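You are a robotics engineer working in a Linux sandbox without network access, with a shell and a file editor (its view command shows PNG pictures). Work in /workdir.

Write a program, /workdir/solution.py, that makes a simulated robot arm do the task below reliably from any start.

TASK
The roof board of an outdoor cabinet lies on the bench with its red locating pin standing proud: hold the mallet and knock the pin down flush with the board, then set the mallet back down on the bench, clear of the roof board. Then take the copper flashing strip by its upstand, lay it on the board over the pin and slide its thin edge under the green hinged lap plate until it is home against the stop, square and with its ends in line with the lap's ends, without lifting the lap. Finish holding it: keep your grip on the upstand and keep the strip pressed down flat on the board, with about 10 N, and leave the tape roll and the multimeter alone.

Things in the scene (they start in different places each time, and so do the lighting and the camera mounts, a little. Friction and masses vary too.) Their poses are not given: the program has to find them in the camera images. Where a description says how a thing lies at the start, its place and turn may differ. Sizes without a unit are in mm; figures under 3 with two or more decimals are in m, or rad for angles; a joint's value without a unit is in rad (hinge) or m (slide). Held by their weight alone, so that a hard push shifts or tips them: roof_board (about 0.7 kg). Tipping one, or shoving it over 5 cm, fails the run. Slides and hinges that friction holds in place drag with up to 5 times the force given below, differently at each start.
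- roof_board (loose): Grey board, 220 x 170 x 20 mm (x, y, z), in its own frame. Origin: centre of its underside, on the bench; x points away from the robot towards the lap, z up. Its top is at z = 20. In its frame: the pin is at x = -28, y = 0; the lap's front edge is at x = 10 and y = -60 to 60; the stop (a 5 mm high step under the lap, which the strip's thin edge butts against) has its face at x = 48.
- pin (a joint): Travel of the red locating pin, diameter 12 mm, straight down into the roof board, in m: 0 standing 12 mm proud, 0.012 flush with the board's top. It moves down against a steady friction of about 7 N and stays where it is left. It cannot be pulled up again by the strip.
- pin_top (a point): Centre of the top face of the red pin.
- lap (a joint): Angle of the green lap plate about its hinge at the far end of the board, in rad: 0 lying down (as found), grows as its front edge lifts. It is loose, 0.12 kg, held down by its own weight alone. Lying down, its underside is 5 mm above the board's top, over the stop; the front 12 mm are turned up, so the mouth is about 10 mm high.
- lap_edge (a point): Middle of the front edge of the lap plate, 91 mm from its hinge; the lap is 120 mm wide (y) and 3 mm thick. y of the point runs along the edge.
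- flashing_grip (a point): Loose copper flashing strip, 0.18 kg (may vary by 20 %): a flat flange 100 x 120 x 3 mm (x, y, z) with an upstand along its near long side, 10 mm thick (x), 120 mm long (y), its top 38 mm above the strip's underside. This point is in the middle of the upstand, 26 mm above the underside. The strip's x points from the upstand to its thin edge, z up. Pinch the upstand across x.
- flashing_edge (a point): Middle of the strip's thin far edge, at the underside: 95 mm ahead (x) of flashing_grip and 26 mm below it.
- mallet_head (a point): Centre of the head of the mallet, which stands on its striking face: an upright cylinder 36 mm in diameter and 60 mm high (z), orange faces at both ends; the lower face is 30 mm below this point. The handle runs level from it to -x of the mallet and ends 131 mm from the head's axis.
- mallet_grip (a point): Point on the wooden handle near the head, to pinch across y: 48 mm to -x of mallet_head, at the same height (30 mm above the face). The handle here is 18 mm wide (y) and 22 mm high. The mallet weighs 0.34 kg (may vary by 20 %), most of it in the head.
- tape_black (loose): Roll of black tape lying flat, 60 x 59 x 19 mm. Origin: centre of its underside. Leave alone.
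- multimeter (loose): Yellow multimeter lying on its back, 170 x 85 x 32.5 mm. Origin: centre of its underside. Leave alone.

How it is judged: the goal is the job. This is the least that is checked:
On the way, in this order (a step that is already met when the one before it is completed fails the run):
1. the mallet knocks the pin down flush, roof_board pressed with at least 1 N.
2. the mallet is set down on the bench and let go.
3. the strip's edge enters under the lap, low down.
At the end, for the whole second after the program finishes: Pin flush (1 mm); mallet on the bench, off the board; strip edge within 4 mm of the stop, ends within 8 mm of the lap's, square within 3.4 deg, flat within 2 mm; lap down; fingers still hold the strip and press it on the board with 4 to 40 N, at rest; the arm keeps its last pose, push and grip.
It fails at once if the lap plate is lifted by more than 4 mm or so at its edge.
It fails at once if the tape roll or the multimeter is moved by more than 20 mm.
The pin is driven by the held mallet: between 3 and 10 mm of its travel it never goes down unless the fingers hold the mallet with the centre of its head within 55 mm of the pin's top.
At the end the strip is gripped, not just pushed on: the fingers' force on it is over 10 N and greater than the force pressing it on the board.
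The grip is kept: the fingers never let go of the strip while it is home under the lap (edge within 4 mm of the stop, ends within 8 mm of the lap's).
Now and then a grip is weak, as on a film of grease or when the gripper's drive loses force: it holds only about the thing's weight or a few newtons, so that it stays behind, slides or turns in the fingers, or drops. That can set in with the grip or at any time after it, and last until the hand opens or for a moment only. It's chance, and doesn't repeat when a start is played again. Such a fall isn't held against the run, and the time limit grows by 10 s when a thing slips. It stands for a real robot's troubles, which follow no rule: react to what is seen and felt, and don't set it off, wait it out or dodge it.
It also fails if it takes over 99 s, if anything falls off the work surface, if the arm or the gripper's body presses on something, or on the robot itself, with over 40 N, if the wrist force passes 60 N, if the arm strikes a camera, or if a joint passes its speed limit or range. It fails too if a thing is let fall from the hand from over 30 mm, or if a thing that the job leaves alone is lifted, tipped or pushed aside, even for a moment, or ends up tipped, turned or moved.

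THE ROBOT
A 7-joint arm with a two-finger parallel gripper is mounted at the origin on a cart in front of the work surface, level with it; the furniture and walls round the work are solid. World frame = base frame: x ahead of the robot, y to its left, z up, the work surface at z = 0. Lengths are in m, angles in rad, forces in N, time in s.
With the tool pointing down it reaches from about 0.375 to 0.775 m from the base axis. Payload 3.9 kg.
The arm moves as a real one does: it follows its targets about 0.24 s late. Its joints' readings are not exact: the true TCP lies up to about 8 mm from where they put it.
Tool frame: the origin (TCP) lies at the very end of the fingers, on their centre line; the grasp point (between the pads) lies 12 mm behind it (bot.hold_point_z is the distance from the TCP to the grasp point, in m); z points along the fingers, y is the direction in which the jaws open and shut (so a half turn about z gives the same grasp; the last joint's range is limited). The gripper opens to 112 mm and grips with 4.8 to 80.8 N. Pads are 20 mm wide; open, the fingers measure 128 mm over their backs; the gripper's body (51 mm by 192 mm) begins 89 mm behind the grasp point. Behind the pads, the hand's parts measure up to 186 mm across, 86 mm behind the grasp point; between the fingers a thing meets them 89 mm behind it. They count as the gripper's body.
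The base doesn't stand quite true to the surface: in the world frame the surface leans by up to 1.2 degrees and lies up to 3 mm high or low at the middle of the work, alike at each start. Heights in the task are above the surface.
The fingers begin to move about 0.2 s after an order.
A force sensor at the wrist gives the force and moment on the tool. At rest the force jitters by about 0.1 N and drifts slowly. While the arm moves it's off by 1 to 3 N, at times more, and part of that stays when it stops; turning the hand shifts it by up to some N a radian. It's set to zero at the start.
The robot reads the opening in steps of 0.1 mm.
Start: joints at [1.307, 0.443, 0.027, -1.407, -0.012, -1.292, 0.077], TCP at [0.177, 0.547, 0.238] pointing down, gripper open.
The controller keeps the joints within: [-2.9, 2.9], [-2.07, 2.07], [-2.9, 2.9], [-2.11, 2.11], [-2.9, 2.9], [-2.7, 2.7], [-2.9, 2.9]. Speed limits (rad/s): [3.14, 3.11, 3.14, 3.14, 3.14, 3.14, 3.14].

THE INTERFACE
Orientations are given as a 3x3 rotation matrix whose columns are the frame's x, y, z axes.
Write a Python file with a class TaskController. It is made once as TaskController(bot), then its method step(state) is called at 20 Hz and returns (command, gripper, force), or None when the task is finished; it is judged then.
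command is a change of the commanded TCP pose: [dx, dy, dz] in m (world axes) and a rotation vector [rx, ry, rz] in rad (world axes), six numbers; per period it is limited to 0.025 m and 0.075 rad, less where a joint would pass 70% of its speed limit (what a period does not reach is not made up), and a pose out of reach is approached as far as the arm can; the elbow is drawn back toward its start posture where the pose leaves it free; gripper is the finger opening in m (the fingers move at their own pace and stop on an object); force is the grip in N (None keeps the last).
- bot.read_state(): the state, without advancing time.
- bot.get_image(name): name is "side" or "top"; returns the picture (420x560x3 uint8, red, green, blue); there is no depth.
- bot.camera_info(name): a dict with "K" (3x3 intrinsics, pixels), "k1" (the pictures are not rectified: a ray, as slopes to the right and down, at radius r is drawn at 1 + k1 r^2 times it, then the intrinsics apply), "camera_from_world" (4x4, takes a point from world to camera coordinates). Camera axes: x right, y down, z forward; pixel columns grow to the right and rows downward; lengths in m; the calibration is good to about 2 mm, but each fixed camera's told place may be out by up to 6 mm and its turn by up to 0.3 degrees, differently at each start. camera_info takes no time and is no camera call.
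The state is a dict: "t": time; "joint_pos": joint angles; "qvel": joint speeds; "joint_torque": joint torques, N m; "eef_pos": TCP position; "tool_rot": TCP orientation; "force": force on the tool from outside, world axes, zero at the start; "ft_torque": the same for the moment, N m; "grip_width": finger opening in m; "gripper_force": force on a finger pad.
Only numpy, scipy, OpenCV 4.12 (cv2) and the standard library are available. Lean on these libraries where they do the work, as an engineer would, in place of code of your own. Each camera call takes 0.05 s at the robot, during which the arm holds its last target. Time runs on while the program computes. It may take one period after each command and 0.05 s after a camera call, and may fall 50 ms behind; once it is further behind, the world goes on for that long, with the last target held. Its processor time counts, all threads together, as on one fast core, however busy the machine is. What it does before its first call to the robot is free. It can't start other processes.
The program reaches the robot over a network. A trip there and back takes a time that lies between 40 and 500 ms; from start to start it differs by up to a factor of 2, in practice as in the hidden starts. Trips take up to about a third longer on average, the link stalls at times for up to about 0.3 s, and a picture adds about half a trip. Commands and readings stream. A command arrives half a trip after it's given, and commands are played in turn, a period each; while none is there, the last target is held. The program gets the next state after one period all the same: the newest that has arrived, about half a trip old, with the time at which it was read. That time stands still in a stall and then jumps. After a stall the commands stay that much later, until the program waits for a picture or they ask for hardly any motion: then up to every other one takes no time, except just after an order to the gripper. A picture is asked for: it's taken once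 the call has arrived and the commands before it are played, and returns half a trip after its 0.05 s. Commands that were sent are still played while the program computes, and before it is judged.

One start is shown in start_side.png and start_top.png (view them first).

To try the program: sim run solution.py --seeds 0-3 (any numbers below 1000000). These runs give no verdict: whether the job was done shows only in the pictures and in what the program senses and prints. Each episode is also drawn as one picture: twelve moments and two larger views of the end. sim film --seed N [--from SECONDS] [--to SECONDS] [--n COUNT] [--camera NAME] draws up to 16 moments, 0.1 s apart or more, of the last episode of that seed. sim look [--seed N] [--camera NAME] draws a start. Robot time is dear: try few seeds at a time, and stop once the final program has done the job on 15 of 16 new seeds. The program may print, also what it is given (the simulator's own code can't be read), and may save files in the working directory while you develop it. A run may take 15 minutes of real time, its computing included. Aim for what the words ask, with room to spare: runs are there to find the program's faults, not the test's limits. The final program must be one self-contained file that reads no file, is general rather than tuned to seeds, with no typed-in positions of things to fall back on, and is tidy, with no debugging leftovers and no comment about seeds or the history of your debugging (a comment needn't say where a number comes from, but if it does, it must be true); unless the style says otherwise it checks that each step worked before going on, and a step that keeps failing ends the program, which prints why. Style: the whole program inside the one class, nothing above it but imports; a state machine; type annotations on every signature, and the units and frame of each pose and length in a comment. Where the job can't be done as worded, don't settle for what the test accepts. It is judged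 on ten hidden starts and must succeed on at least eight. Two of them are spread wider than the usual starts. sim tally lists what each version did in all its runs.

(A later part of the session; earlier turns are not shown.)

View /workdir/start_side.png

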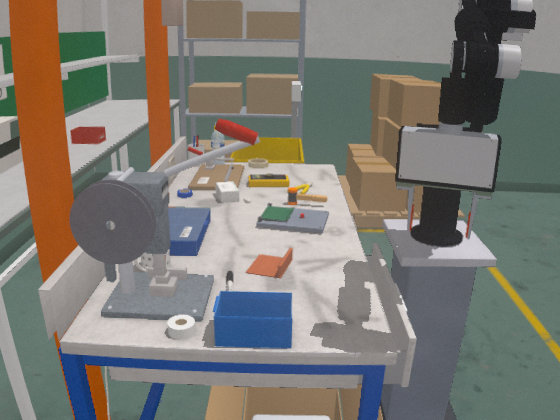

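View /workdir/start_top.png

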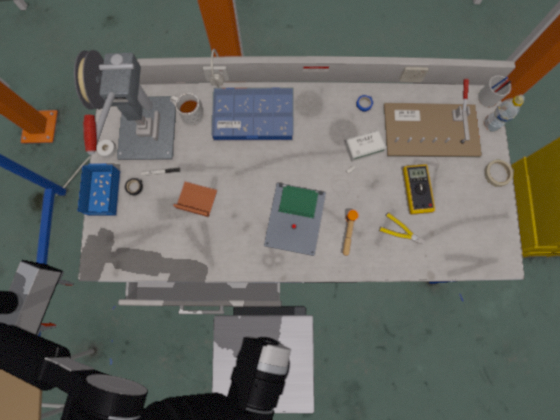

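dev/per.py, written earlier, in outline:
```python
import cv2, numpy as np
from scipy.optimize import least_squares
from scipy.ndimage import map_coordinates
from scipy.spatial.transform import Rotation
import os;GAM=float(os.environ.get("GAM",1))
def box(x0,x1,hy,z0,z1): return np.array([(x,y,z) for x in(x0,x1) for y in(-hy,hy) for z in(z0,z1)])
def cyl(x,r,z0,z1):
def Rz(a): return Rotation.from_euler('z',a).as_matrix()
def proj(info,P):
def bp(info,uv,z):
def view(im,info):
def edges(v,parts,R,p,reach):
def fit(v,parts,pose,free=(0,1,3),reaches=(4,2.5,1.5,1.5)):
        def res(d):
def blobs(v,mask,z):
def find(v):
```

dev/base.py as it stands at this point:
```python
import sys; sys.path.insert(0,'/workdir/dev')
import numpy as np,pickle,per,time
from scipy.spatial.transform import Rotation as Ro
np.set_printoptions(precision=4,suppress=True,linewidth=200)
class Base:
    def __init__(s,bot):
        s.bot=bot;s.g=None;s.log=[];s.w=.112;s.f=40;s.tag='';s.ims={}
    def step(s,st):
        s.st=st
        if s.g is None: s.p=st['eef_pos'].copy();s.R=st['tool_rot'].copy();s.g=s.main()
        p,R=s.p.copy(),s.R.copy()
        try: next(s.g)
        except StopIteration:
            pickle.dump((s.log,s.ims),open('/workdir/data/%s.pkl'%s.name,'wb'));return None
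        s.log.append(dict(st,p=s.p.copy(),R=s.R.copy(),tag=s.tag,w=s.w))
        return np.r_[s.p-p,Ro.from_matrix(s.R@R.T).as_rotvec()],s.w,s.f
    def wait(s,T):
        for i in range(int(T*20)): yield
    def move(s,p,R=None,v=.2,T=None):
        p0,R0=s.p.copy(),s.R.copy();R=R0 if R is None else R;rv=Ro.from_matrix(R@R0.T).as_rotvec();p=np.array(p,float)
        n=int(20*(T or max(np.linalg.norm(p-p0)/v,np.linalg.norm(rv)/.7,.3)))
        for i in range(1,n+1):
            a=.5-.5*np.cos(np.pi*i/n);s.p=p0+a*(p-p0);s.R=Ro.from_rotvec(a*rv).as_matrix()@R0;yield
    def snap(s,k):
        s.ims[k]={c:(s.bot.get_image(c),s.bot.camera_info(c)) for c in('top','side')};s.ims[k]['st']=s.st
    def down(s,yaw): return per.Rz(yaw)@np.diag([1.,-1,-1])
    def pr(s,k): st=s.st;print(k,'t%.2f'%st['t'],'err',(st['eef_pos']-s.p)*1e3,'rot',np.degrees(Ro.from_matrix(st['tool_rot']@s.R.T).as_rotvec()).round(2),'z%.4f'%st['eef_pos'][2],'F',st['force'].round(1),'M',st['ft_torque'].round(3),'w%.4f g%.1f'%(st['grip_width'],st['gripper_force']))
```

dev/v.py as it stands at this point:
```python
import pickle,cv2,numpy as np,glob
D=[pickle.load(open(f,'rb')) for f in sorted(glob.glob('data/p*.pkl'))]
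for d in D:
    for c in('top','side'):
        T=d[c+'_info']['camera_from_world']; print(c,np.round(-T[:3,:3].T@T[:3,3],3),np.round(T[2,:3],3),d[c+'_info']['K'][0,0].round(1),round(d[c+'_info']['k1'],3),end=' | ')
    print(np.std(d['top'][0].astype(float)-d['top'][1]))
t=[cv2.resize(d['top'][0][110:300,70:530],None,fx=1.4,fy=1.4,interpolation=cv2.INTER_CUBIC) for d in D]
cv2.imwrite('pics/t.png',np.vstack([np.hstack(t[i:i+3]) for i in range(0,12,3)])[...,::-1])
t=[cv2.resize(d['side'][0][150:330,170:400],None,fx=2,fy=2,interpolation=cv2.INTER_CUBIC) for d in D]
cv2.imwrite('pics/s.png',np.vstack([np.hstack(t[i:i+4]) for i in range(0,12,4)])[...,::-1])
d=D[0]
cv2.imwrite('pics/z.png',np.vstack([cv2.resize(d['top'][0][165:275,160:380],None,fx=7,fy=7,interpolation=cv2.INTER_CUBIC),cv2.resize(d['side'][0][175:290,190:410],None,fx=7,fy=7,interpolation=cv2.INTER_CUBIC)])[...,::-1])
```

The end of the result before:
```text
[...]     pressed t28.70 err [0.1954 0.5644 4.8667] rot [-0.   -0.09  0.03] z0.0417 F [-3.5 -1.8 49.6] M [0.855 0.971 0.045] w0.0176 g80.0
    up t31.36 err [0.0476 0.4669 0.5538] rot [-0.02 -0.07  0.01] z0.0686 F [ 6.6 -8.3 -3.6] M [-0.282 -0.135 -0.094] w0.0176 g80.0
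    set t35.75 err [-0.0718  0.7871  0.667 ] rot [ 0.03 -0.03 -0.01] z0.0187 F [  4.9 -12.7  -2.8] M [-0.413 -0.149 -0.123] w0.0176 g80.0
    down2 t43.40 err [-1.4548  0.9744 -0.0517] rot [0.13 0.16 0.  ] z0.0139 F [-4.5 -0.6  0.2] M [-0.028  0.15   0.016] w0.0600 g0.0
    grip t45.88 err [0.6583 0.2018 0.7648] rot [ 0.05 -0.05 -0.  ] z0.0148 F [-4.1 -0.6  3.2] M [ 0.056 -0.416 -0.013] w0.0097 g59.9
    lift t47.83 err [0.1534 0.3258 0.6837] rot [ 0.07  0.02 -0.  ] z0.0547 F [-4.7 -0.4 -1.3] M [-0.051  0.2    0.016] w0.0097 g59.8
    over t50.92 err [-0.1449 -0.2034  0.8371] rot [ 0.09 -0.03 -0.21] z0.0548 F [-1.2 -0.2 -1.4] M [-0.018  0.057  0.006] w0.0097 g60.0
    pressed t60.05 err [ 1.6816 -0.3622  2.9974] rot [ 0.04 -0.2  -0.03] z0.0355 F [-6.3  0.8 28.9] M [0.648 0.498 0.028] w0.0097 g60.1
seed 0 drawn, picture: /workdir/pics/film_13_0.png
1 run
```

```bash
cd /workdir; cat > dev/show.py <<'E'
import sys,pickle,cv2,numpy as np
log,ims=pickle.load(open('data/%s.pkl'%sys.argv[1],'rb'))
sys.path.insert(0,'dev');import per
T=[]
for k in sys.argv[2:]:
    t=[]
    for c in('top','side'):
        im,info=ims[k][c];u=per.proj(info,ims[k]['st']['eef_pos'][None]+[.03,0,0])[0];h=58
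        x=cv2.resize(cv2.getRectSubPix(im,(2*h,2*h),tuple(u.round())),None,fx=4,fy=4,interpolation=cv2.INTER_CUBIC)[...,::-1].copy()
        cv2.putText(x,k,(5,20),0,.7,(255,0,255),2);t.append(x)
    T.append(np.hstack(t))
if len(T)%2:T.append(T[0]*0)
cv2.imwrite('pics/z.png',np.vstack([np.hstack(T[i:i+2]) for i in range(0,len(T),2)]))
E
python3 dev/show.py e1 above down over pressed up down2 over2 pressed2
cat > dev/lg.py <<'E'
import sys,pickle,numpy as np
np.set_printoptions(precision=2,suppress=True,linewidth=220,floatmode='fixed')
log,ims=pickle.load(open('data/%s.pkl'%sys.argv[1],'rb'))
for l in [l for l in log if l['tag'] in sys.argv[2].split(',')][eval('slice(%s)'%sys.argv[3])]:
    print(l['tag'],'%.2f'%l['t'],l['p']*1e3,l['eef_pos']*1e3,l['force'],l['ft_torque'],'%.1f %.1f'%(l['grip_width']*1e3,l['gripper_force']))
E
python3 dev/lg.py e1 press 0,300,4;python3 dev/lg.py e1 press2 80,300,3; python3 dev/lg.py e1 grip 0,30,2
```

View /workdir/pics/z.png

View /workdir/pics/film_13_0.png

```text
press 16.38 [516.35 -45.36  67.85] [516.89 -44.35  68.51] [ 6.12 -8.49 -3.75] [-0.26 -0.13 -0.09] 17.6 79.4
press 17.50 [516.35 -45.36  67.25] [516.50 -45.02  68.63] [ 6.35 -8.51 -3.60] [-0.28 -0.13 -0.10] 17.6 79.4
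press 17.69 [516.35 -45.36  66.65] [516.50 -45.02  68.63] [ 6.57 -8.40 -3.76] [-0.28 -0.13 -0.10] 17.6 79.4
press 17.89 [516.35 -45.36  66.05] [516.35 -45.02  68.41] [ 6.48 -8.03 -3.60] [-0.29 -0.13 -0.10] 17.6 79.4
press 18.11 [516.35 -45.36  65.45] [515.97 -45.02  67.86] [ 6.56 -8.27 -3.64] [-0.30 -0.14 -0.09] 17.6 79.4
press 18.27 [516.35 -45.36  64.85] [515.66 -45.01  67.40] [ 6.43 -8.39 -3.73] [-0.28 -0.13 -0.09] 17.6 79.4
press 18.50 [516.35 -45.36  64.25] [516.18 -45.02  66.79] [ 6.44 -8.67 -3.53] [-0.28 -0.14 -0.09] 17.6 79.4
press 18.72 [516.35 -45.36  63.65] [516.64 -45.03  66.19] [ 6.47 -8.32 -3.48] [-0.27 -0.13 -0.09] 17.6 79.4
press 18.87 [516.35 -45.36  63.05] [516.83 -45.03  65.78] [ 6.53 -8.22 -3.60] [-0.30 -0.12 -0.10] 17.6 79.4
press 19.10 [516.35 -45.36  62.45] [517.04 -45.04  65.14] [ 6.70 -8.47 -3.56] [-0.28 -0.12 -0.10] 17.6 79.4
press 19.31 [516.35 -45.36  61.85] [517.21 -45.04  64.59] [ 6.44 -8.37 -3.61] [-0.28 -0.12 -0.08] 17.6 79.4
press 19.51 [516.35 -45.36  61.25] [517.36 -45.04  64.05] [ 6.57 -8.50 -3.54] [-0.29 -0.13 -0.10] 17.6 79.4
press 19.71 [516.35 -45.36  60.65] [517.52 -45.04  63.52] [ 6.41 -8.24 -3.29] [-0.28 -0.12 -0.11] 17.6 79.4
press 19.88 [516.35 -45.36  60.05] [517.12 -45.04  62.81] [ 6.16 -8.31 -3.67] [-0.28 -0.12 -0.09] 17.6 79.4
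press 20.06 [516.35 -45.36  59.45] [516.68 -45.04  62.08] [ 6.73 -8.37 -3.53] [-0.28 -0.13 -0.10] 17.6 79.4
press 20.31 [516.35 -45.36  58.85] [516.55 -45.03  61.27] [ 6.43 -8.00 -3.56] [-0.28 -0.12 -0.11] 17.6 79.4
press 20.50 [516.35 -45.36  58.25] [516.52 -45.03  60.68] [ 6.72 -8.42 -3.64] [-0.28 -0.14 -0.10] 17.6 79.4
press 20.71 [516.35 -45.36  57.65] [516.51 -45.04  60.06] [ 6.73 -8.15 -3.84] [-0.27 -0.13 -0.09] 17.6 79.4
press 20.89 [516.35 -45.36  57.05] [516.50 -45.03  59.50] [ 6.58 -8.61 -3.58] [-0.28 -0.13 -0.09] 17.6 79.4
press 21.11 [516.35 -45.36  56.45] [516.50 -45.03  58.85] [ 6.69 -8.44 -3.26] [-0.29 -0.13 -0.10] 17.6 79.4
press 21.27 [516.35 -45.36  55.85] [516.50 -45.04  58.35] [ 6.61 -8.09 -3.30] [-0.27 -0.12 -0.10] 17.6 79.4
press 21.49 [516.35 -45.36  55.25] [516.50 -45.03  57.70] [ 6.32 -8.13 -3.55] [-0.28 -0.13 -0.10] 17.6 79.4
press 21.69 [516.35 -45.36  54.65] [516.50 -45.03  57.10] [ 6.42 -8.12 -3.43] [-0.29 -0.13 -0.09] 17.6 79.4
press 21.91 [516.35 -45.36  54.05] [516.50 -45.04  56.45] [ 6.60 -8.25 -3.32] [-0.27 -0.14 -0.09] 17.6 79.4
press 22.10 [516.35 -45.36  53.45] [516.50 -45.04  55.87] [ 6.44 -8.27 -3.21] [-0.28 -0.12 -0.09] 17.6 79.4
press 22.15 [516.35 -45.36  52.85] [516.50 -45.03  55.73] [ 6.30 -8.08 -3.70] [-0.27 -0.13 -0.09] 17.6 79.4
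press 22.47 [516.35 -45.36  52.25] [516.50 -45.03  54.78] [ 6.29 -8.14 -3.37] [-0.27 -0.12 -0.10] 17.6 79.4
press 22.70 [516.35 -45.36  51.65] [516.65 -45.09  54.58] [ 5.61 -7.87  0.21] [-0.26 -0.07 -0.07] 17.6 79.4
press 22.88 [516.35 -45.36  51.05] [516.80 -45.14  54.37] [ 4.67 -7.52  4.12] [-0.20  0.00 -0.09] 17.6 79.4
press 23.08 [516.35 -45.36  50.45] [516.91 -45.17  53.55] [ 5.41 -8.20  4.16] [-0.30 -0.23 -0.08] 17.6 79.4
press 23.30 [516.35 -45.36  49.85] [516.90 -45.16  52.75] [ 6.16 -8.35  4.25] [-0.35 -0.35 -0.11] 17.6 79.4
press 23.51 [516.35 -45.36  49.25] [516.89 -45.16  52.09] [ 6.72 -8.47  4.19] [-0.42 -0.50 -0.11] 17.6 79.4
press 23.71 [516.35 -45.36  48.65] [516.88 -45.15  51.49] [ 6.99 -9.02  4.12] [-0.48 -0.62 -0.12] 17.6 79.4
press 23.88 [516.35 -45.36  48.05] [516.87 -45.14  50.98] [ 7.64 -9.14  4.69] [-0.52 -0.73 -0.13] 17.6 79.4
press 24.06 [516.35 -45.36  47.45] [516.86 -45.14  50.43] [ 8.03 -9.31  3.82] [-0.57 -0.84 -0.12] 17.6 79.4
press 24.25 [516.35 -45.36  46.85] [516.61 -45.02  49.79] [ 8.30 -9.05  4.26] [-0.53 -0.81 -0.13] 17.6 79.4
press 24.50 [516.35 -45.36  46.25] [516.52 -44.97  49.01] [ 7.90 -9.64  4.10] [-0.58 -0.81 -0.13] 17.6 79.4
press 24.69 [516.35 -45.36  45.65] [516.50 -44.97  48.51] [ 7.81 -8.87  4.22] [-0.49 -0.79 -0.12] 17.6 79.4
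press 24.90 [516.35 -45.36  45.05] [516.51 -44.97  47.93] [ 7.92 -8.78  4.14] [-0.47 -0.81 -0.10] 17.6 79.4
press 25.11 [516.35 -45.36  44.45] [516.52 -44.98  47.30] [ 7.91 -8.74  3.78] [-0.43 -0.83 -0.10] 17.6 79.4
press 25.28 [516.35 -45.36  43.85] [516.52 -45.00  46.78] [ 7.99 -8.92  4.29] [-0.43 -0.82 -0.10] 17.6 79.4
press 25.51 [516.35 -45.36  43.25] [516.53 -45.03  46.11] [ 8.22 -8.68  4.27] [-0.36 -0.85 -0.09] 17.6 79.4
press 25.71 [516.35 -45.36  42.65] [516.54 -45.02  45.51] [ 7.80 -8.70  4.21] [-0.42 -0.85 -0.10] 17.6 79.4
press 25.78 [516.35 -45.36  42.05] [516.54 -45.01  45.29] [ 8.32 -8.33  4.31] [-0.39 -0.87 -0.09] 17.6 79.4
press 26.03 [516.35 -45.36  41.45] [516.55 -45.02  44.54] [ 8.34 -8.57  4.57] [-0.36 -0.90 -0.10] 17.6 79.4
press 26.30 [516.35 -45.36  40.85] [516.51 -45.05  43.72] [ 8.30 -8.29  3.92] [-0.34 -0.87 -0.09] 17.6 79.4
press 26.50 [516.35 -45.36  40.25] [516.52 -45.03  43.12] [ 8.00 -9.05  4.41] [-0.50 -0.84 -0.12] 17.6 79.4
press 26.63 [516.35 -45.36  39.65] [516.46 -45.06  42.72] [ 8.12 -7.73  3.92] [-0.18 -0.86 -0.06] 17.6 79.4
press 26.91 [516.35 -45.36  39.05] [516.38 -44.96  42.42] [ 5.79 -7.74 11.07] [-0.31 -0.49 -0.10] 17.6 79.4
press 26.92 [516.35 -45.36  38.45] [516.37 -44.96  42.42] [ 5.77 -7.84 11.37] [-0.32 -0.47 -0.10] 17.6 79.4
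press 27.28 [516.35 -45.36  37.85] [516.28 -44.94  42.23] [ 2.73 -6.33 20.88] [-0.08  0.04 -0.10] 17.6 79.4
press 27.51 [516.35 -45.36  37.25] [516.22 -44.93  42.11] [ 1.42 -5.19 27.00] [ 0.06  0.34 -0.09] 17.6 79.4
press 27.71 [516.35 -45.36  36.80] [516.62 -44.84  42.01] [-0.32 -4.64 33.12] [ 0.24  0.48 -0.03] 17.6 79.9
press 27.91 [516.35 -45.36  36.80] [516.63 -44.83  42.00] [-0.51 -5.12 33.51] [ 0.17  0.61 -0.05] 17.6 79.9
press 28.07 [516.35 -45.36  36.80] [516.57 -44.83  41.92] [-1.49 -4.17 38.42] [ 0.32  0.69 -0.02] 17.6 79.9
press 28.26 [516.35 -45.36  36.80] [516.58 -44.80  41.71] [-3.29 -2.10 46.75] [0.73 0.92 0.01] 17.6 80.0
press 28.42 [516.35 -45.36  36.80] [516.56 -44.81  41.68] [-3.91 -1.93 49.16] [0.77 1.00 0.02] 17.6 80.0
press2 55.91 [484.97 -39.12  41.85] [485.11 -38.79  44.20] [-0.88  0.26 -1.24] [-0.02  0.04  0.00] 9.7 60.0
press2 55.98 [484.97 -39.12  41.40] [485.12 -38.79  43.98] [-1.21  0.02 -1.23] [-0.01  0.06 -0.01] 9.7 60.0
press2 56.18 [484.97 -39.12  40.95] [485.11 -38.79  43.38] [-1.22  0.14 -1.45] [-0.01  0.05  0.00] 9.7 60.0
press2 56.33 [484.97 -39.12  40.50] [485.11 -38.79  42.95] [-0.91  0.12 -1.49] [-0.01  0.06 -0.00] 9.7 60.0
press2 56.51 [484.97 -39.12  40.05] [485.11 -38.79  42.40] [-0.80 -0.10 -1.09] [-0.01  0.04 -0.01] 9.7 60.0
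press2 56.66 [484.97 -39.12  39.60] [485.11 -38.80  41.96] [-0.79  0.19 -1.41] [-0.02  0.06 -0.00] 9.7 60.0
press2 56.81 [484.97 -39.12  39.15] [485.11 -38.80  41.51] [-1.05  0.10 -1.03] [0.00 0.06 0.00] 9.7 60.0
press2 56.91 [484.97 -39.12  38.70] [485.11 -38.79  41.20] [-0.65  0.15 -0.89] [-0.01  0.07  0.00] 9.7 60.0
press2 57.10 [484.97 -39.12  38.25] [485.11 -38.80  40.63] [-0.88  0.29 -1.33] [-0.01  0.06  0.00] 9.7 60.0
press2 57.25 [484.97 -39.12  37.80] [485.14 -38.80  40.20] [-1.06  0.23 -0.65] [0.01 0.02 0.02] 9.7 60.0
press2 57.36 [484.97 -39.12  37.35] [485.24 -38.81  39.95] [-1.22  0.06  0.08] [ 0.06 -0.02 -0.01] 9.7 60.0
press2 57.49 [484.97 -39.12  36.90] [485.34 -38.83  39.63] [-1.33  0.17  1.32] [ 0.11 -0.09  0.02] 9.7 60.0
press2 57.71 [484.97 -39.12  36.45] [485.45 -38.87  39.08] [-2.05 -0.12  3.70] [ 0.16 -0.20  0.03] 9.7 60.1
press2 57.85 [484.97 -39.12  36.00] [485.50 -38.90  38.70] [-2.22  0.11  5.59] [ 0.23 -0.30  0.04] 9.7 60.2
press2 58.01 [484.97 -39.12  35.55] [485.62 -38.92  38.32] [-2.42  0.28  6.83] [ 0.27 -0.36  0.03] 9.7 60.2
press2 58.10 [484.97 -39.12  35.10] [485.70 -38.93  38.11] [-2.48  0.01  7.63] [ 0.30 -0.40  0.04] 9.7 60.3
press2 58.29 [484.97 -39.12  34.65] [485.85 -38.95  37.67] [-3.27  0.03  8.76] [ 0.35 -0.43  0.06] 9.7 60.4
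press2 58.45 [484.97 -39.12  34.20] [485.98 -38.96  37.31] [-3.24  0.17  9.73] [ 0.40 -0.46  0.08] 9.7 60.5
press2 58.61 [484.97 -39.12  33.75] [486.09 -38.98  36.95] [-3.44  0.12 11.07] [ 0.47 -0.46  0.08] 9.7 60.5
press2 58.74 [484.97 -39.12  33.30] [486.19 -39.06  36.67] [-3.06 -0.43 11.05] [ 0.36 -0.50  0.03] 9.7 60.4
press2 58.91 [484.97 -39.12  32.85] [486.19 -39.25  36.20] [-2.68 -0.52 11.04] [ 0.32 -0.44  0.02] 9.7 60.3
press2 59.05 [484.97 -39.12  32.55] [486.19 -39.37  35.87] [-3.51 -0.12 15.15] [ 0.42 -0.28  0.03] 9.7 60.2
press2 59.20 [484.97 -39.12  32.55] [486.19 -39.38  35.80] [-4.45  0.07 18.61] [ 0.46 -0.05  0.05] 9.7 60.3
press2 59.35 [484.97 -39.12  32.55] [486.37 -39.48  35.59] [-4.99 -0.35 20.32] [0.44 0.02 0.05] 9.7 60.2
press2 59.50 [484.97 -39.12  32.55] [486.37 -39.49  35.57] [-5.72  0.13 24.49] [0.57 0.26 0.04] 9.7 60.2
press2 59.66 [484.97 -39.12  32.55] [486.62 -39.48  35.56] [-5.50  0.53 25.19] [0.55 0.25 0.02] 9.7 60.1
press2 59.77 [484.97 -39.12  32.55] [486.61 -39.49  35.56] [-6.27  0.56 26.56] [0.58 0.37 0.02] 9.7 60.1
press2 59.95 [484.97 -39.12  32.55] [486.65 -39.49  35.55] [-6.23  0.72 27.61] [0.60 0.40 0.03] 9.7 60.1
grip 8.51 [442.77 181.64  18.00] [442.66 182.04  18.25] [  4.94 -12.18   0.10] [-0.42 -0.17 -0.12] 60.0 0.0
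grip 9.45 [442.77 181.64  18.00] [442.35 181.60  17.41] [  5.00 -12.46  -0.10] [-0.44 -0.17 -0.12] 60.0 0.0
grip 9.59 [442.77 181.64  18.00] [442.67 181.82  18.13] [  5.17 -12.55   0.21] [-0.43 -0.16 -0.12] 60.0 0.0
grip 9.69 [442.77 181.64  18.00] [442.82 181.92  18.46] [  5.09 -12.39   0.08] [-0.43 -0.16 -0.12] 60.0 0.0
grip 9.80 [442.77 181.64  18.00] [442.88 181.97  18.60] [  4.94 -12.43  -0.06] [-0.45 -0.16 -0.12] 60.0 0.0
grip 9.90 [442.77 181.64  18.00] [442.98 182.01  18.69] [  4.77 -12.52   0.03] [-0.44 -0.17 -0.13] 56.6 0.0
grip 9.97 [442.77 181.64  18.00] [443.05 182.12  18.70] [  4.73 -12.55   0.10] [-0.44 -0.18 -0.13] 48.5 0.0
grip 10.09 [442.77 181.64  18.00] [442.80 181.92  18.62] [  4.88 -12.56   0.25] [-0.42 -0.16 -0.11] 34.1 0.0
grip 10.19 [442.77 181.64  18.00] [442.65 181.80  18.56] [  4.90 -12.23   0.42] [-0.45 -0.14 -0.13] 21.7 0.0
grip 10.30 [442.77 181.64  18.00] [442.96 181.94  18.59] [  4.85 -12.73   0.16] [-0.44 -0.16 -0.14] 17.6 79.4
grip 10.40 [442.77 181.64  18.00] [442.96 181.95  18.59] [  4.90 -12.56  -0.25] [-0.43 -0.20 -0.13] 17.6 79.4
grip 10.50 [442.77 181.64  18.00] [442.96 181.94  18.60] [  5.22 -12.49  -0.35] [-0.43 -0.23 -0.14] 17.6 79.4
grip 10.59 [442.77 181.64  18.00] [442.96 181.94  18.60] [  5.59 -12.52  -0.73] [-0.43 -0.30 -0.13] 17.6 79.4
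grip 10.68 [442.77 181.64  18.00] [442.95 181.94  18.61] [  5.82 -12.49  -1.13] [-0.41 -0.34 -0.13] 17.6 79.4
grip 10.80 [442.77 181.64  18.00] [442.91 181.94  18.61] [  5.57 -12.59  -1.27] [-0.40 -0.33 -0.11] 17.6 79.4
```

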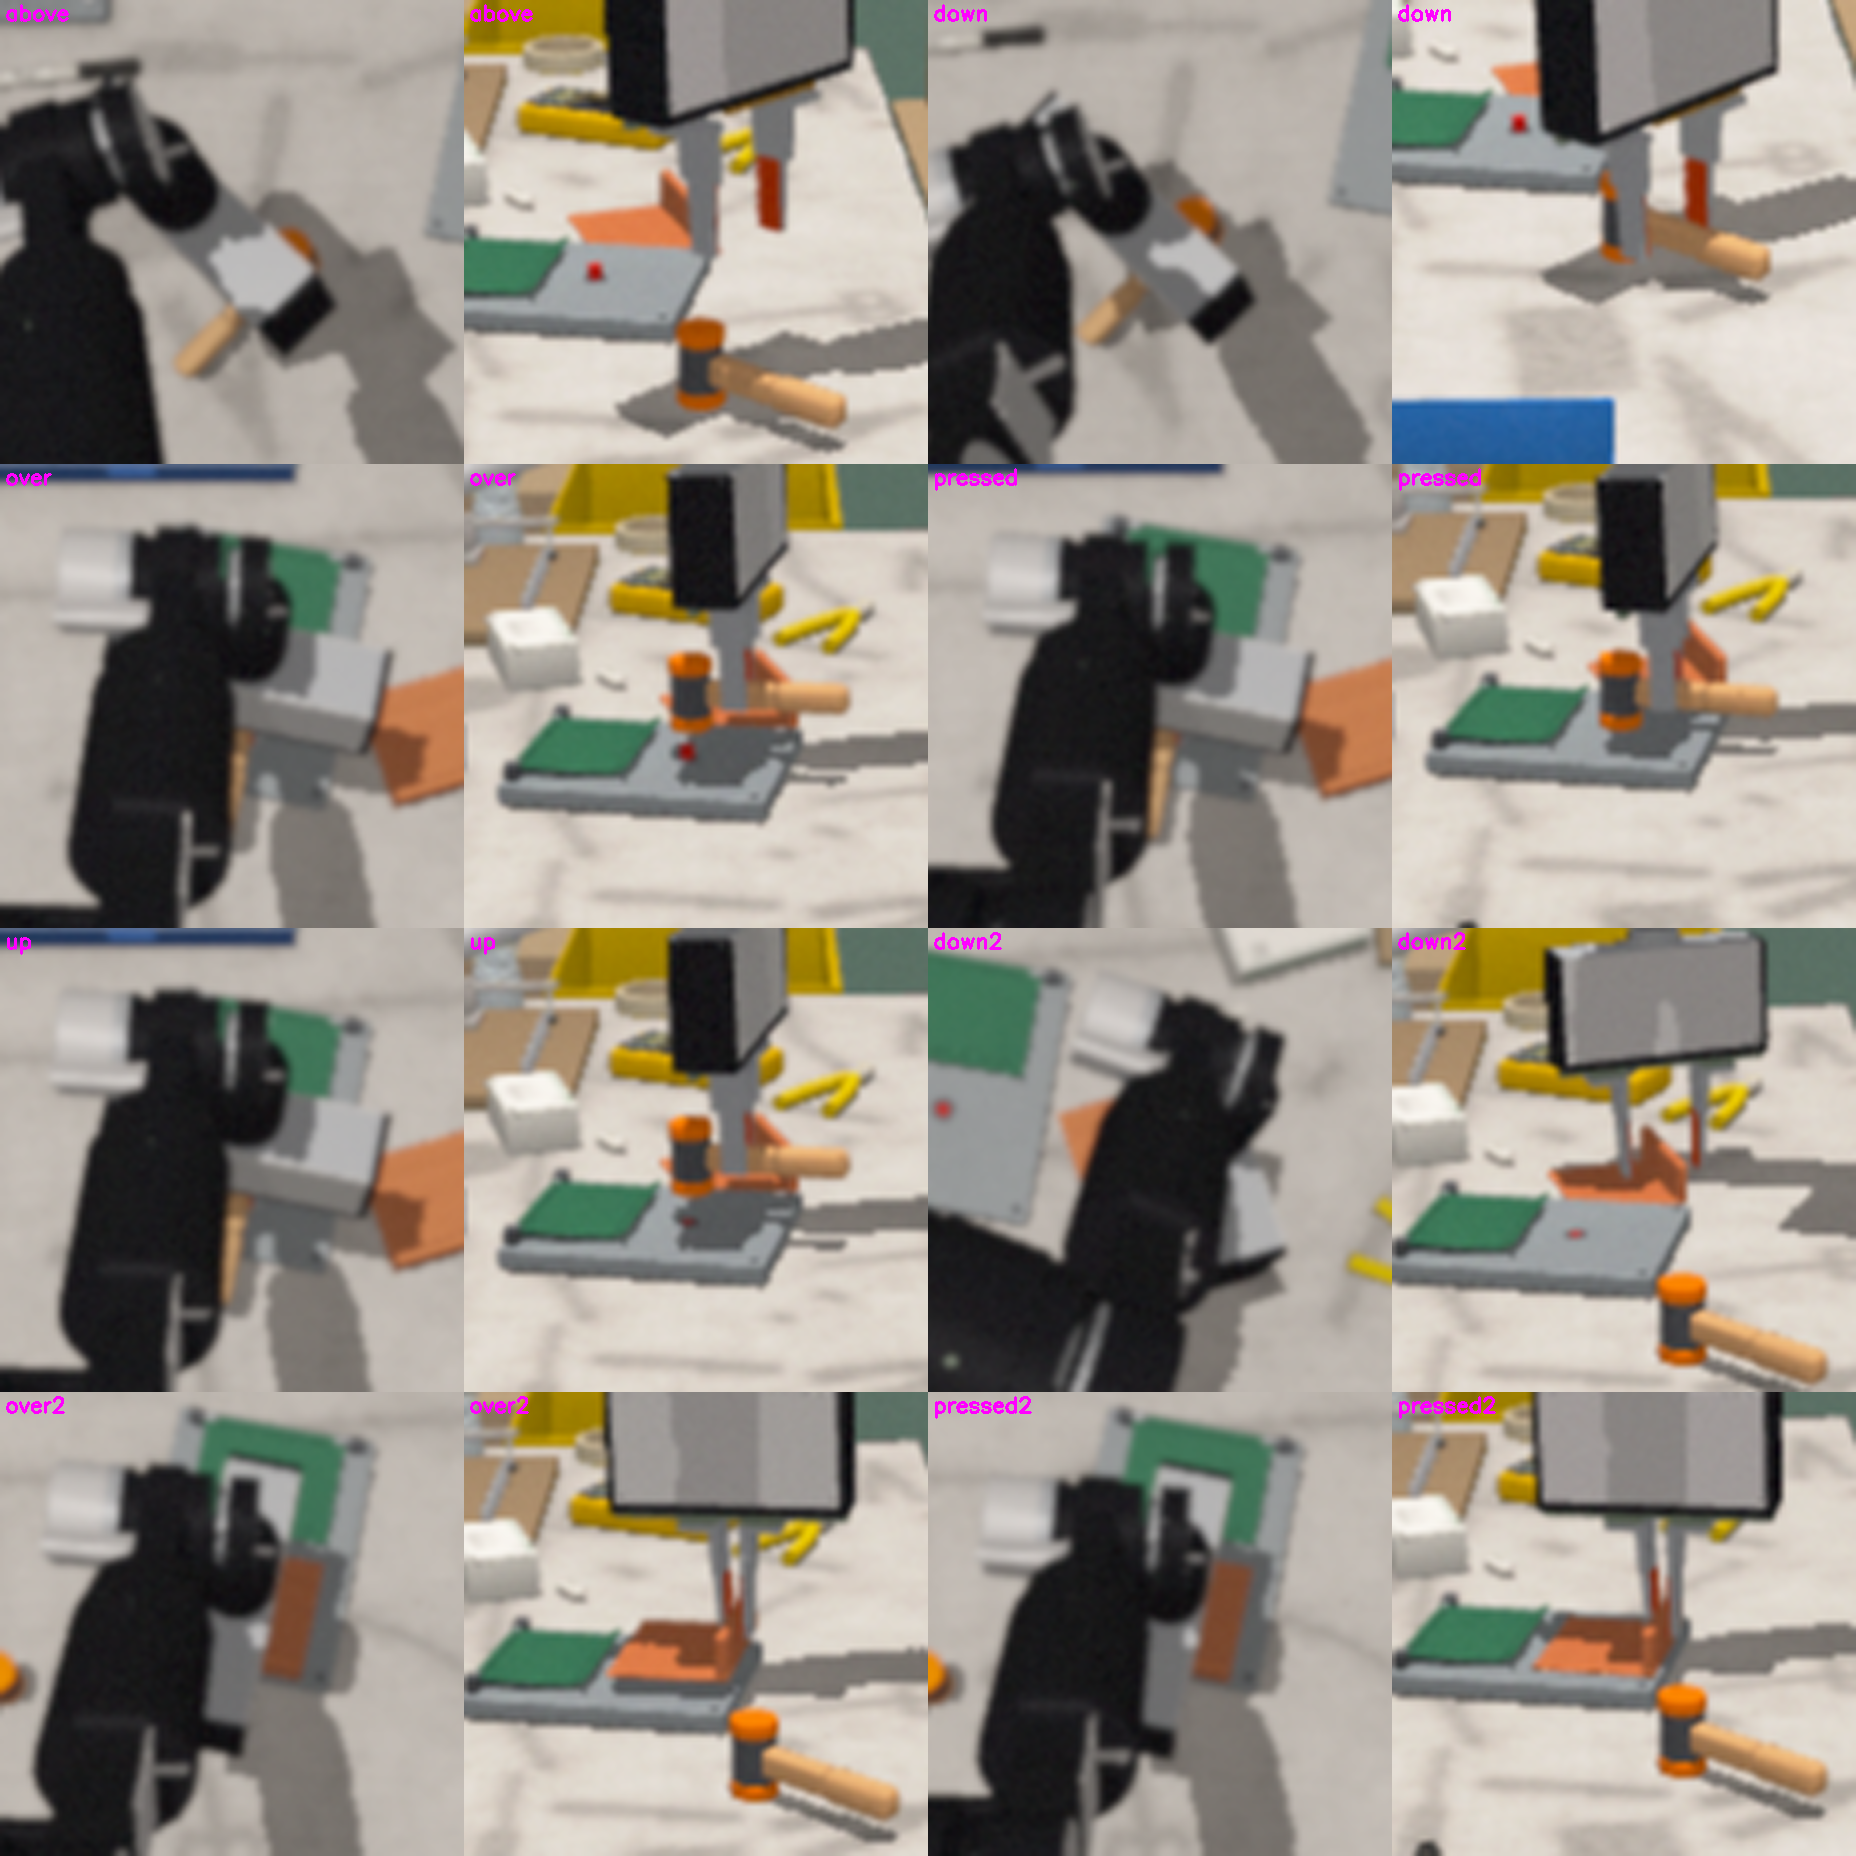

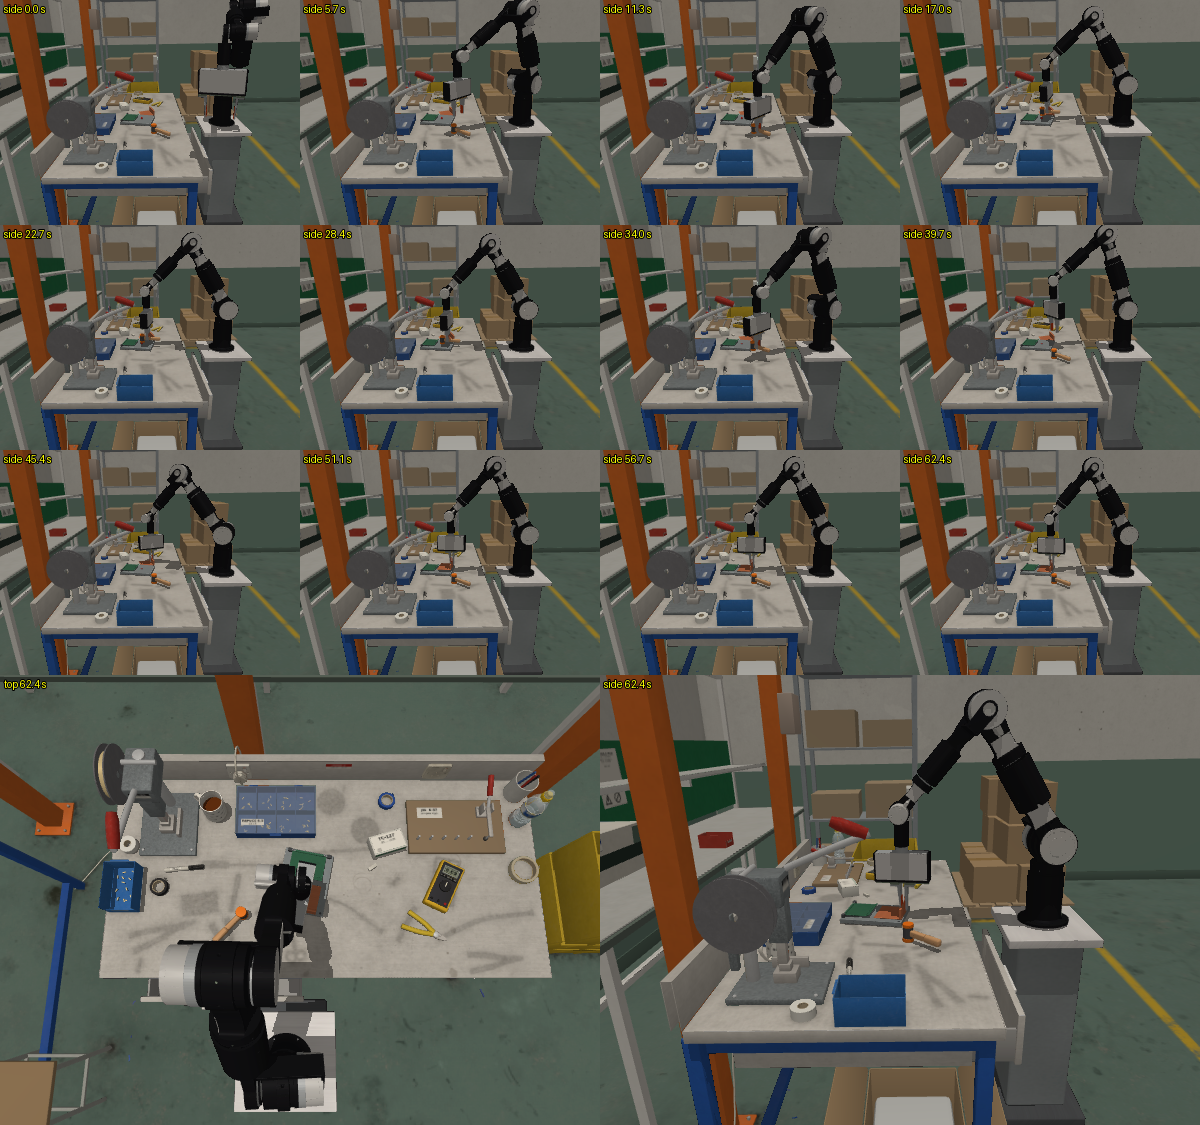

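```bash
cd /workdir; cat > dev/e2.py <<'E'
import sys; sys.path.insert(0,'/workdir/dev')
from base import *
class TaskController(Base):
    def main(s):
        s.snap('0');o=per.find(per.view(*s.ims['0']['top']));m,b,f=o['mallet'][0],o['board'][0],o['strip'][0]
        s.name='e2_%d'%(m[0]*1000);print(s.name)
        g=m[:3]+per.Rz(m[3])@[-.048,0,.016];s.w=.07
        yield from s.move([g[0],g[1],.1],s.down(m[3]));yield from s.wait(.8);s.pr('above');s.snap('above')
        yield from s.move(g,v=.08);yield from s.wait(.5)
        s.w=0;s.f=80;s.tag='grip';yield from s.wait(1.2);s.pr('grip');s.tag='lift'
        yield from s.move(g+[0,0,.05],v=.05);yield from s.wait(.8);s.pr('lift');s.snap('lift')
        q=b[:3]+per.Rz(b[3])@[-.028-.048,0,.066];s.tag='carry'
        yield from s.move(q,s.down(b[3]));yield from s.wait(1);s.pr('over');s.snap('over')
        s.tag='press';F0=s.st['force'][2]
        while s.st['force'][2]-F0<3 and s.p[2]>.01: s.p=s.p-[0,0,.0002];yield
        z=s.st['eef_pos'][2];print('touch',z);s.tag='blow'
        for d in(.005,.008,.011):
            yield from s.move([*q[:2],z+.012],T=.3);yield from s.wait(.3)
            yield from s.move([*q[:2],z-d],T=.2);yield from s.wait(.4)
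        yield from s.move(q,T=.3);yield from s.wait(1);s.pr('up');s.snap('up');s.tag='back'
        yield from s.move(g+[0,0,.05],s.down(m[3]));yield from s.move(g+[0,0,.013],Ro.from_rotvec(per.Rz(m[3])@[0,.17,0]).as_matrix()@s.down(m[3]),v=.04);yield from s.wait(1);s.pr('set')
        s.tag='cap';F0=s.st['force'][2]
        while s.st['force'][2]-F0<35 and s.p[2]>g[2]+.001: s.p=s.p-[0,0,.00015];yield
        yield from s.wait(1);s.pr('pressed');s.snap('pressed')
E
sim run dev/e2.py --seeds 1-3; ls data
```

```text
seed 1: ran (32.46 s, 0.19 s of it while the program computed)
  peaks (forces smoothed over 0.04 s; joint_speed as a share of its limit): {'wrist_N': 24.41, 'joint_speed': 0.17}
  printed:
    strip [0.24, 0.79, 0.61, 1.0] mallet [0.95, 0.6] 
    e2_413
    above t3.41 err [-0.0823  0.2057  0.6406] rot [ 0.11 -0.01 -0.25] z0.1006 F [-4.2 -0.9  0.2] M [ 0.013  0.014 -0.01 ] w0.0700 g0.0
    grip t6.94 err [-0.1593  0.6155  0.5268] rot [ 0.06 -0.04 -0.03] z0.0165 F [-3.7 -1.5  1.4] M [-0.278 -0.242 -0.049] w0.0176 g79.6
    lift t8.72 err [ 0.2658 -0.1621  0.5482] rot [-0.03 -0.11 -0.02] z0.0665 F [-4.6 -0.8 -3.3] M [-0.055  0.149 -0.029] w0.0176 g79.6
    over t11.57 err [0.1988 0.7034 0.8186] rot [ 0.02 -0.1   0.04] z0.0668 F [-5.3 -0.6 -3.4] M [-0.045  0.142 -0.016] w0.0176 g79.6
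    touch 0.05147016947539143
    up t21.53 err [0.058  0.3516 0.4521] rot [ 0.01 -0.06 -0.  ] z0.0665 F [-5.6 -0.5 -3. ] M [-0.048  0.152 -0.016] w0.0176 g79.6
    set t25.21 err [ 0.591   0.834  -0.0672] rot [-0.   -0.04  0.02] z0.0289 F [-3.7 -0.7 -2.2] M [ 0.052 -0.158 -0.007] w0.0176 g79.6
    pressed t30.23 err [0.3894 0.3502 3.9004] rot [ 0.08 -0.14 -0.01] z0.0209 F [-10.3  -3.   21.4] M [-0.427  0.857 -0.027] w0.0176 g80.0
seed 2: ran (32.96 s, 0.19 s of it while the program computed)
  peaks (forces smoothed over 0.04 s; joint_speed as a share of its limit): {'wrist_N': 30.62, 'joint_speed': 0.3}
  printed:
    strip [0.22, 0.7, 0.59, 1.01] mallet [0.54, 0.92] 
    e2_465
    above t4.00 err [-0.8621 -0.0762 -1.9704] rot [-0.23  0.19 -0.01] z0.0980 F [-2.7 -0.5 -0.1] M [-0.008 -0.024 -0.031] w0.0700 g0.0
    grip t7.46 err [-0.3259  0.2326 -0.5402] rot [-0.12  0.05  0.  ] z0.0155 F [-7.   0.5 13.8] M [ 0.114  0.63  -0.063] w0.0177 g78.8
    lift t9.25 err [0.2043 0.0363 0.726 ] rot [-0.12 -0.14  0.02] z0.0667 F [-2.5 -0.7 -3.4] M [ 0.046  0.06  -0.036] w0.0177 g78.8
    over t12.06 err [-0.0192  0.6337  0.6512] rot [-0.01 -0.08  0.02] z0.0667 F [-2.3 -1.2 -3.3] M [-0.015  0.089 -0.036] w0.0177 g78.8
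    touch 0.05121892552953814
    up t22.09 err [0.1187 0.5402 0.3143] rot [ 0.03 -0.05  0.01] z0.0663 F [-2.  -1.6 -3.3] M [ 0.004  0.071 -0.03 ] w0.0177 g78.8
    set t25.69 err [0.1251 0.7023 0.7883] rot [ 0.01 -0.08  0.  ] z0.0298 F [-2.7 -1.1 -2.9] M [-0.104 -0.217 -0.028] w0.0177 g78.8
    pressed t30.63 err [-0.8946  2.2169  3.1325] rot [0.09 0.06 0.09] z0.0201 F [-12.6   2.8  26.1] M [ 0.553  1.713 -0.042] w0.0176 g80.0
seed 3: ran (36.94 s, 0.18 s of it while the program computed)
  peaks (forces smoothed over 0.04 s; joint_speed as a share of its limit): {'wrist_N': 28.59, 'joint_speed': 0.33}
  printed:
    strip [0.6, 0.67, 0.41, 1.0] mallet [0.57, 0.96] 
    e2_504
    above t4.25 err [-0.0612  1.4443  0.3288] rot [ 0.01 -0.03  0.07] z0.1003 F [-0.2 -2.3 -0.1] M [-0.039  0.003 -0.015] w0.0700 g0.0
    grip t8.17 err [-0.4528 -0.105  -0.4503] rot [-0.1   0.03 -0.01] z0.0155 F [-0.1 -2.5 -4.1] M [ 0.016  0.12  -0.036] w0.0176 g79.9
    lift t9.91 err [ 0.0609  0.2905 -0.109 ] rot [-0.04 -0.06 -0.  ] z0.0659 F [-0.1 -2.5 -3.7] M [ 0.011  0.115 -0.018] w0.0176 g79.9
    over t13.79 err [0.3868 1.3381 0.6955] rot [-0.04 -0.09  0.19] z0.0667 F [ 0.2 -1.9 -3.5] M [-0.041  0.12  -0.017] w0.0176 g79.9
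    touch 0.05009406587752551
    up t24.73 err [0.0747 0.7071 0.227 ] rot [ 0.04 -0.06  0.  ] z0.0662 F [ 0.2 -1.9 -4. ] M [-0.061  0.149 -0.022] w0.0176 g80.0
    set t29.35 err [0.0297 1.0958 0.8946] rot [ 0.06 -0.08 -0.01] z0.0299 F [ 0.1 -2.5 -4. ] M [-0.138 -0.172 -0.012] w0.0176 g80.0
    pressed t34.31 err [-1.612   1.6197  3.0171] rot [0.02 0.15 0.08] z0.0200 F [-10.2   0.5  25.2] M [ 0.233  1.811 -0.081] w0.0176 g80.0
seed 1 drawn, picture: /workdir/pics/film_16_1.png
seed 2 drawn, picture: /workdir/pics/film_16_2.png
seed 3 drawn, picture: /workdir/pics/film_16_3.png
3 run
e1.pkl
e2_413.pkl
e2_465.pkl
e2_504.pkl
p00.pkl
p01.pkl
p02.pkl
p03.pkl
p04.pkl
p05.pkl
p06.pkl
p07.pkl
p08.pkl
p09.pkl
p10.pkl
p11.pkl
```

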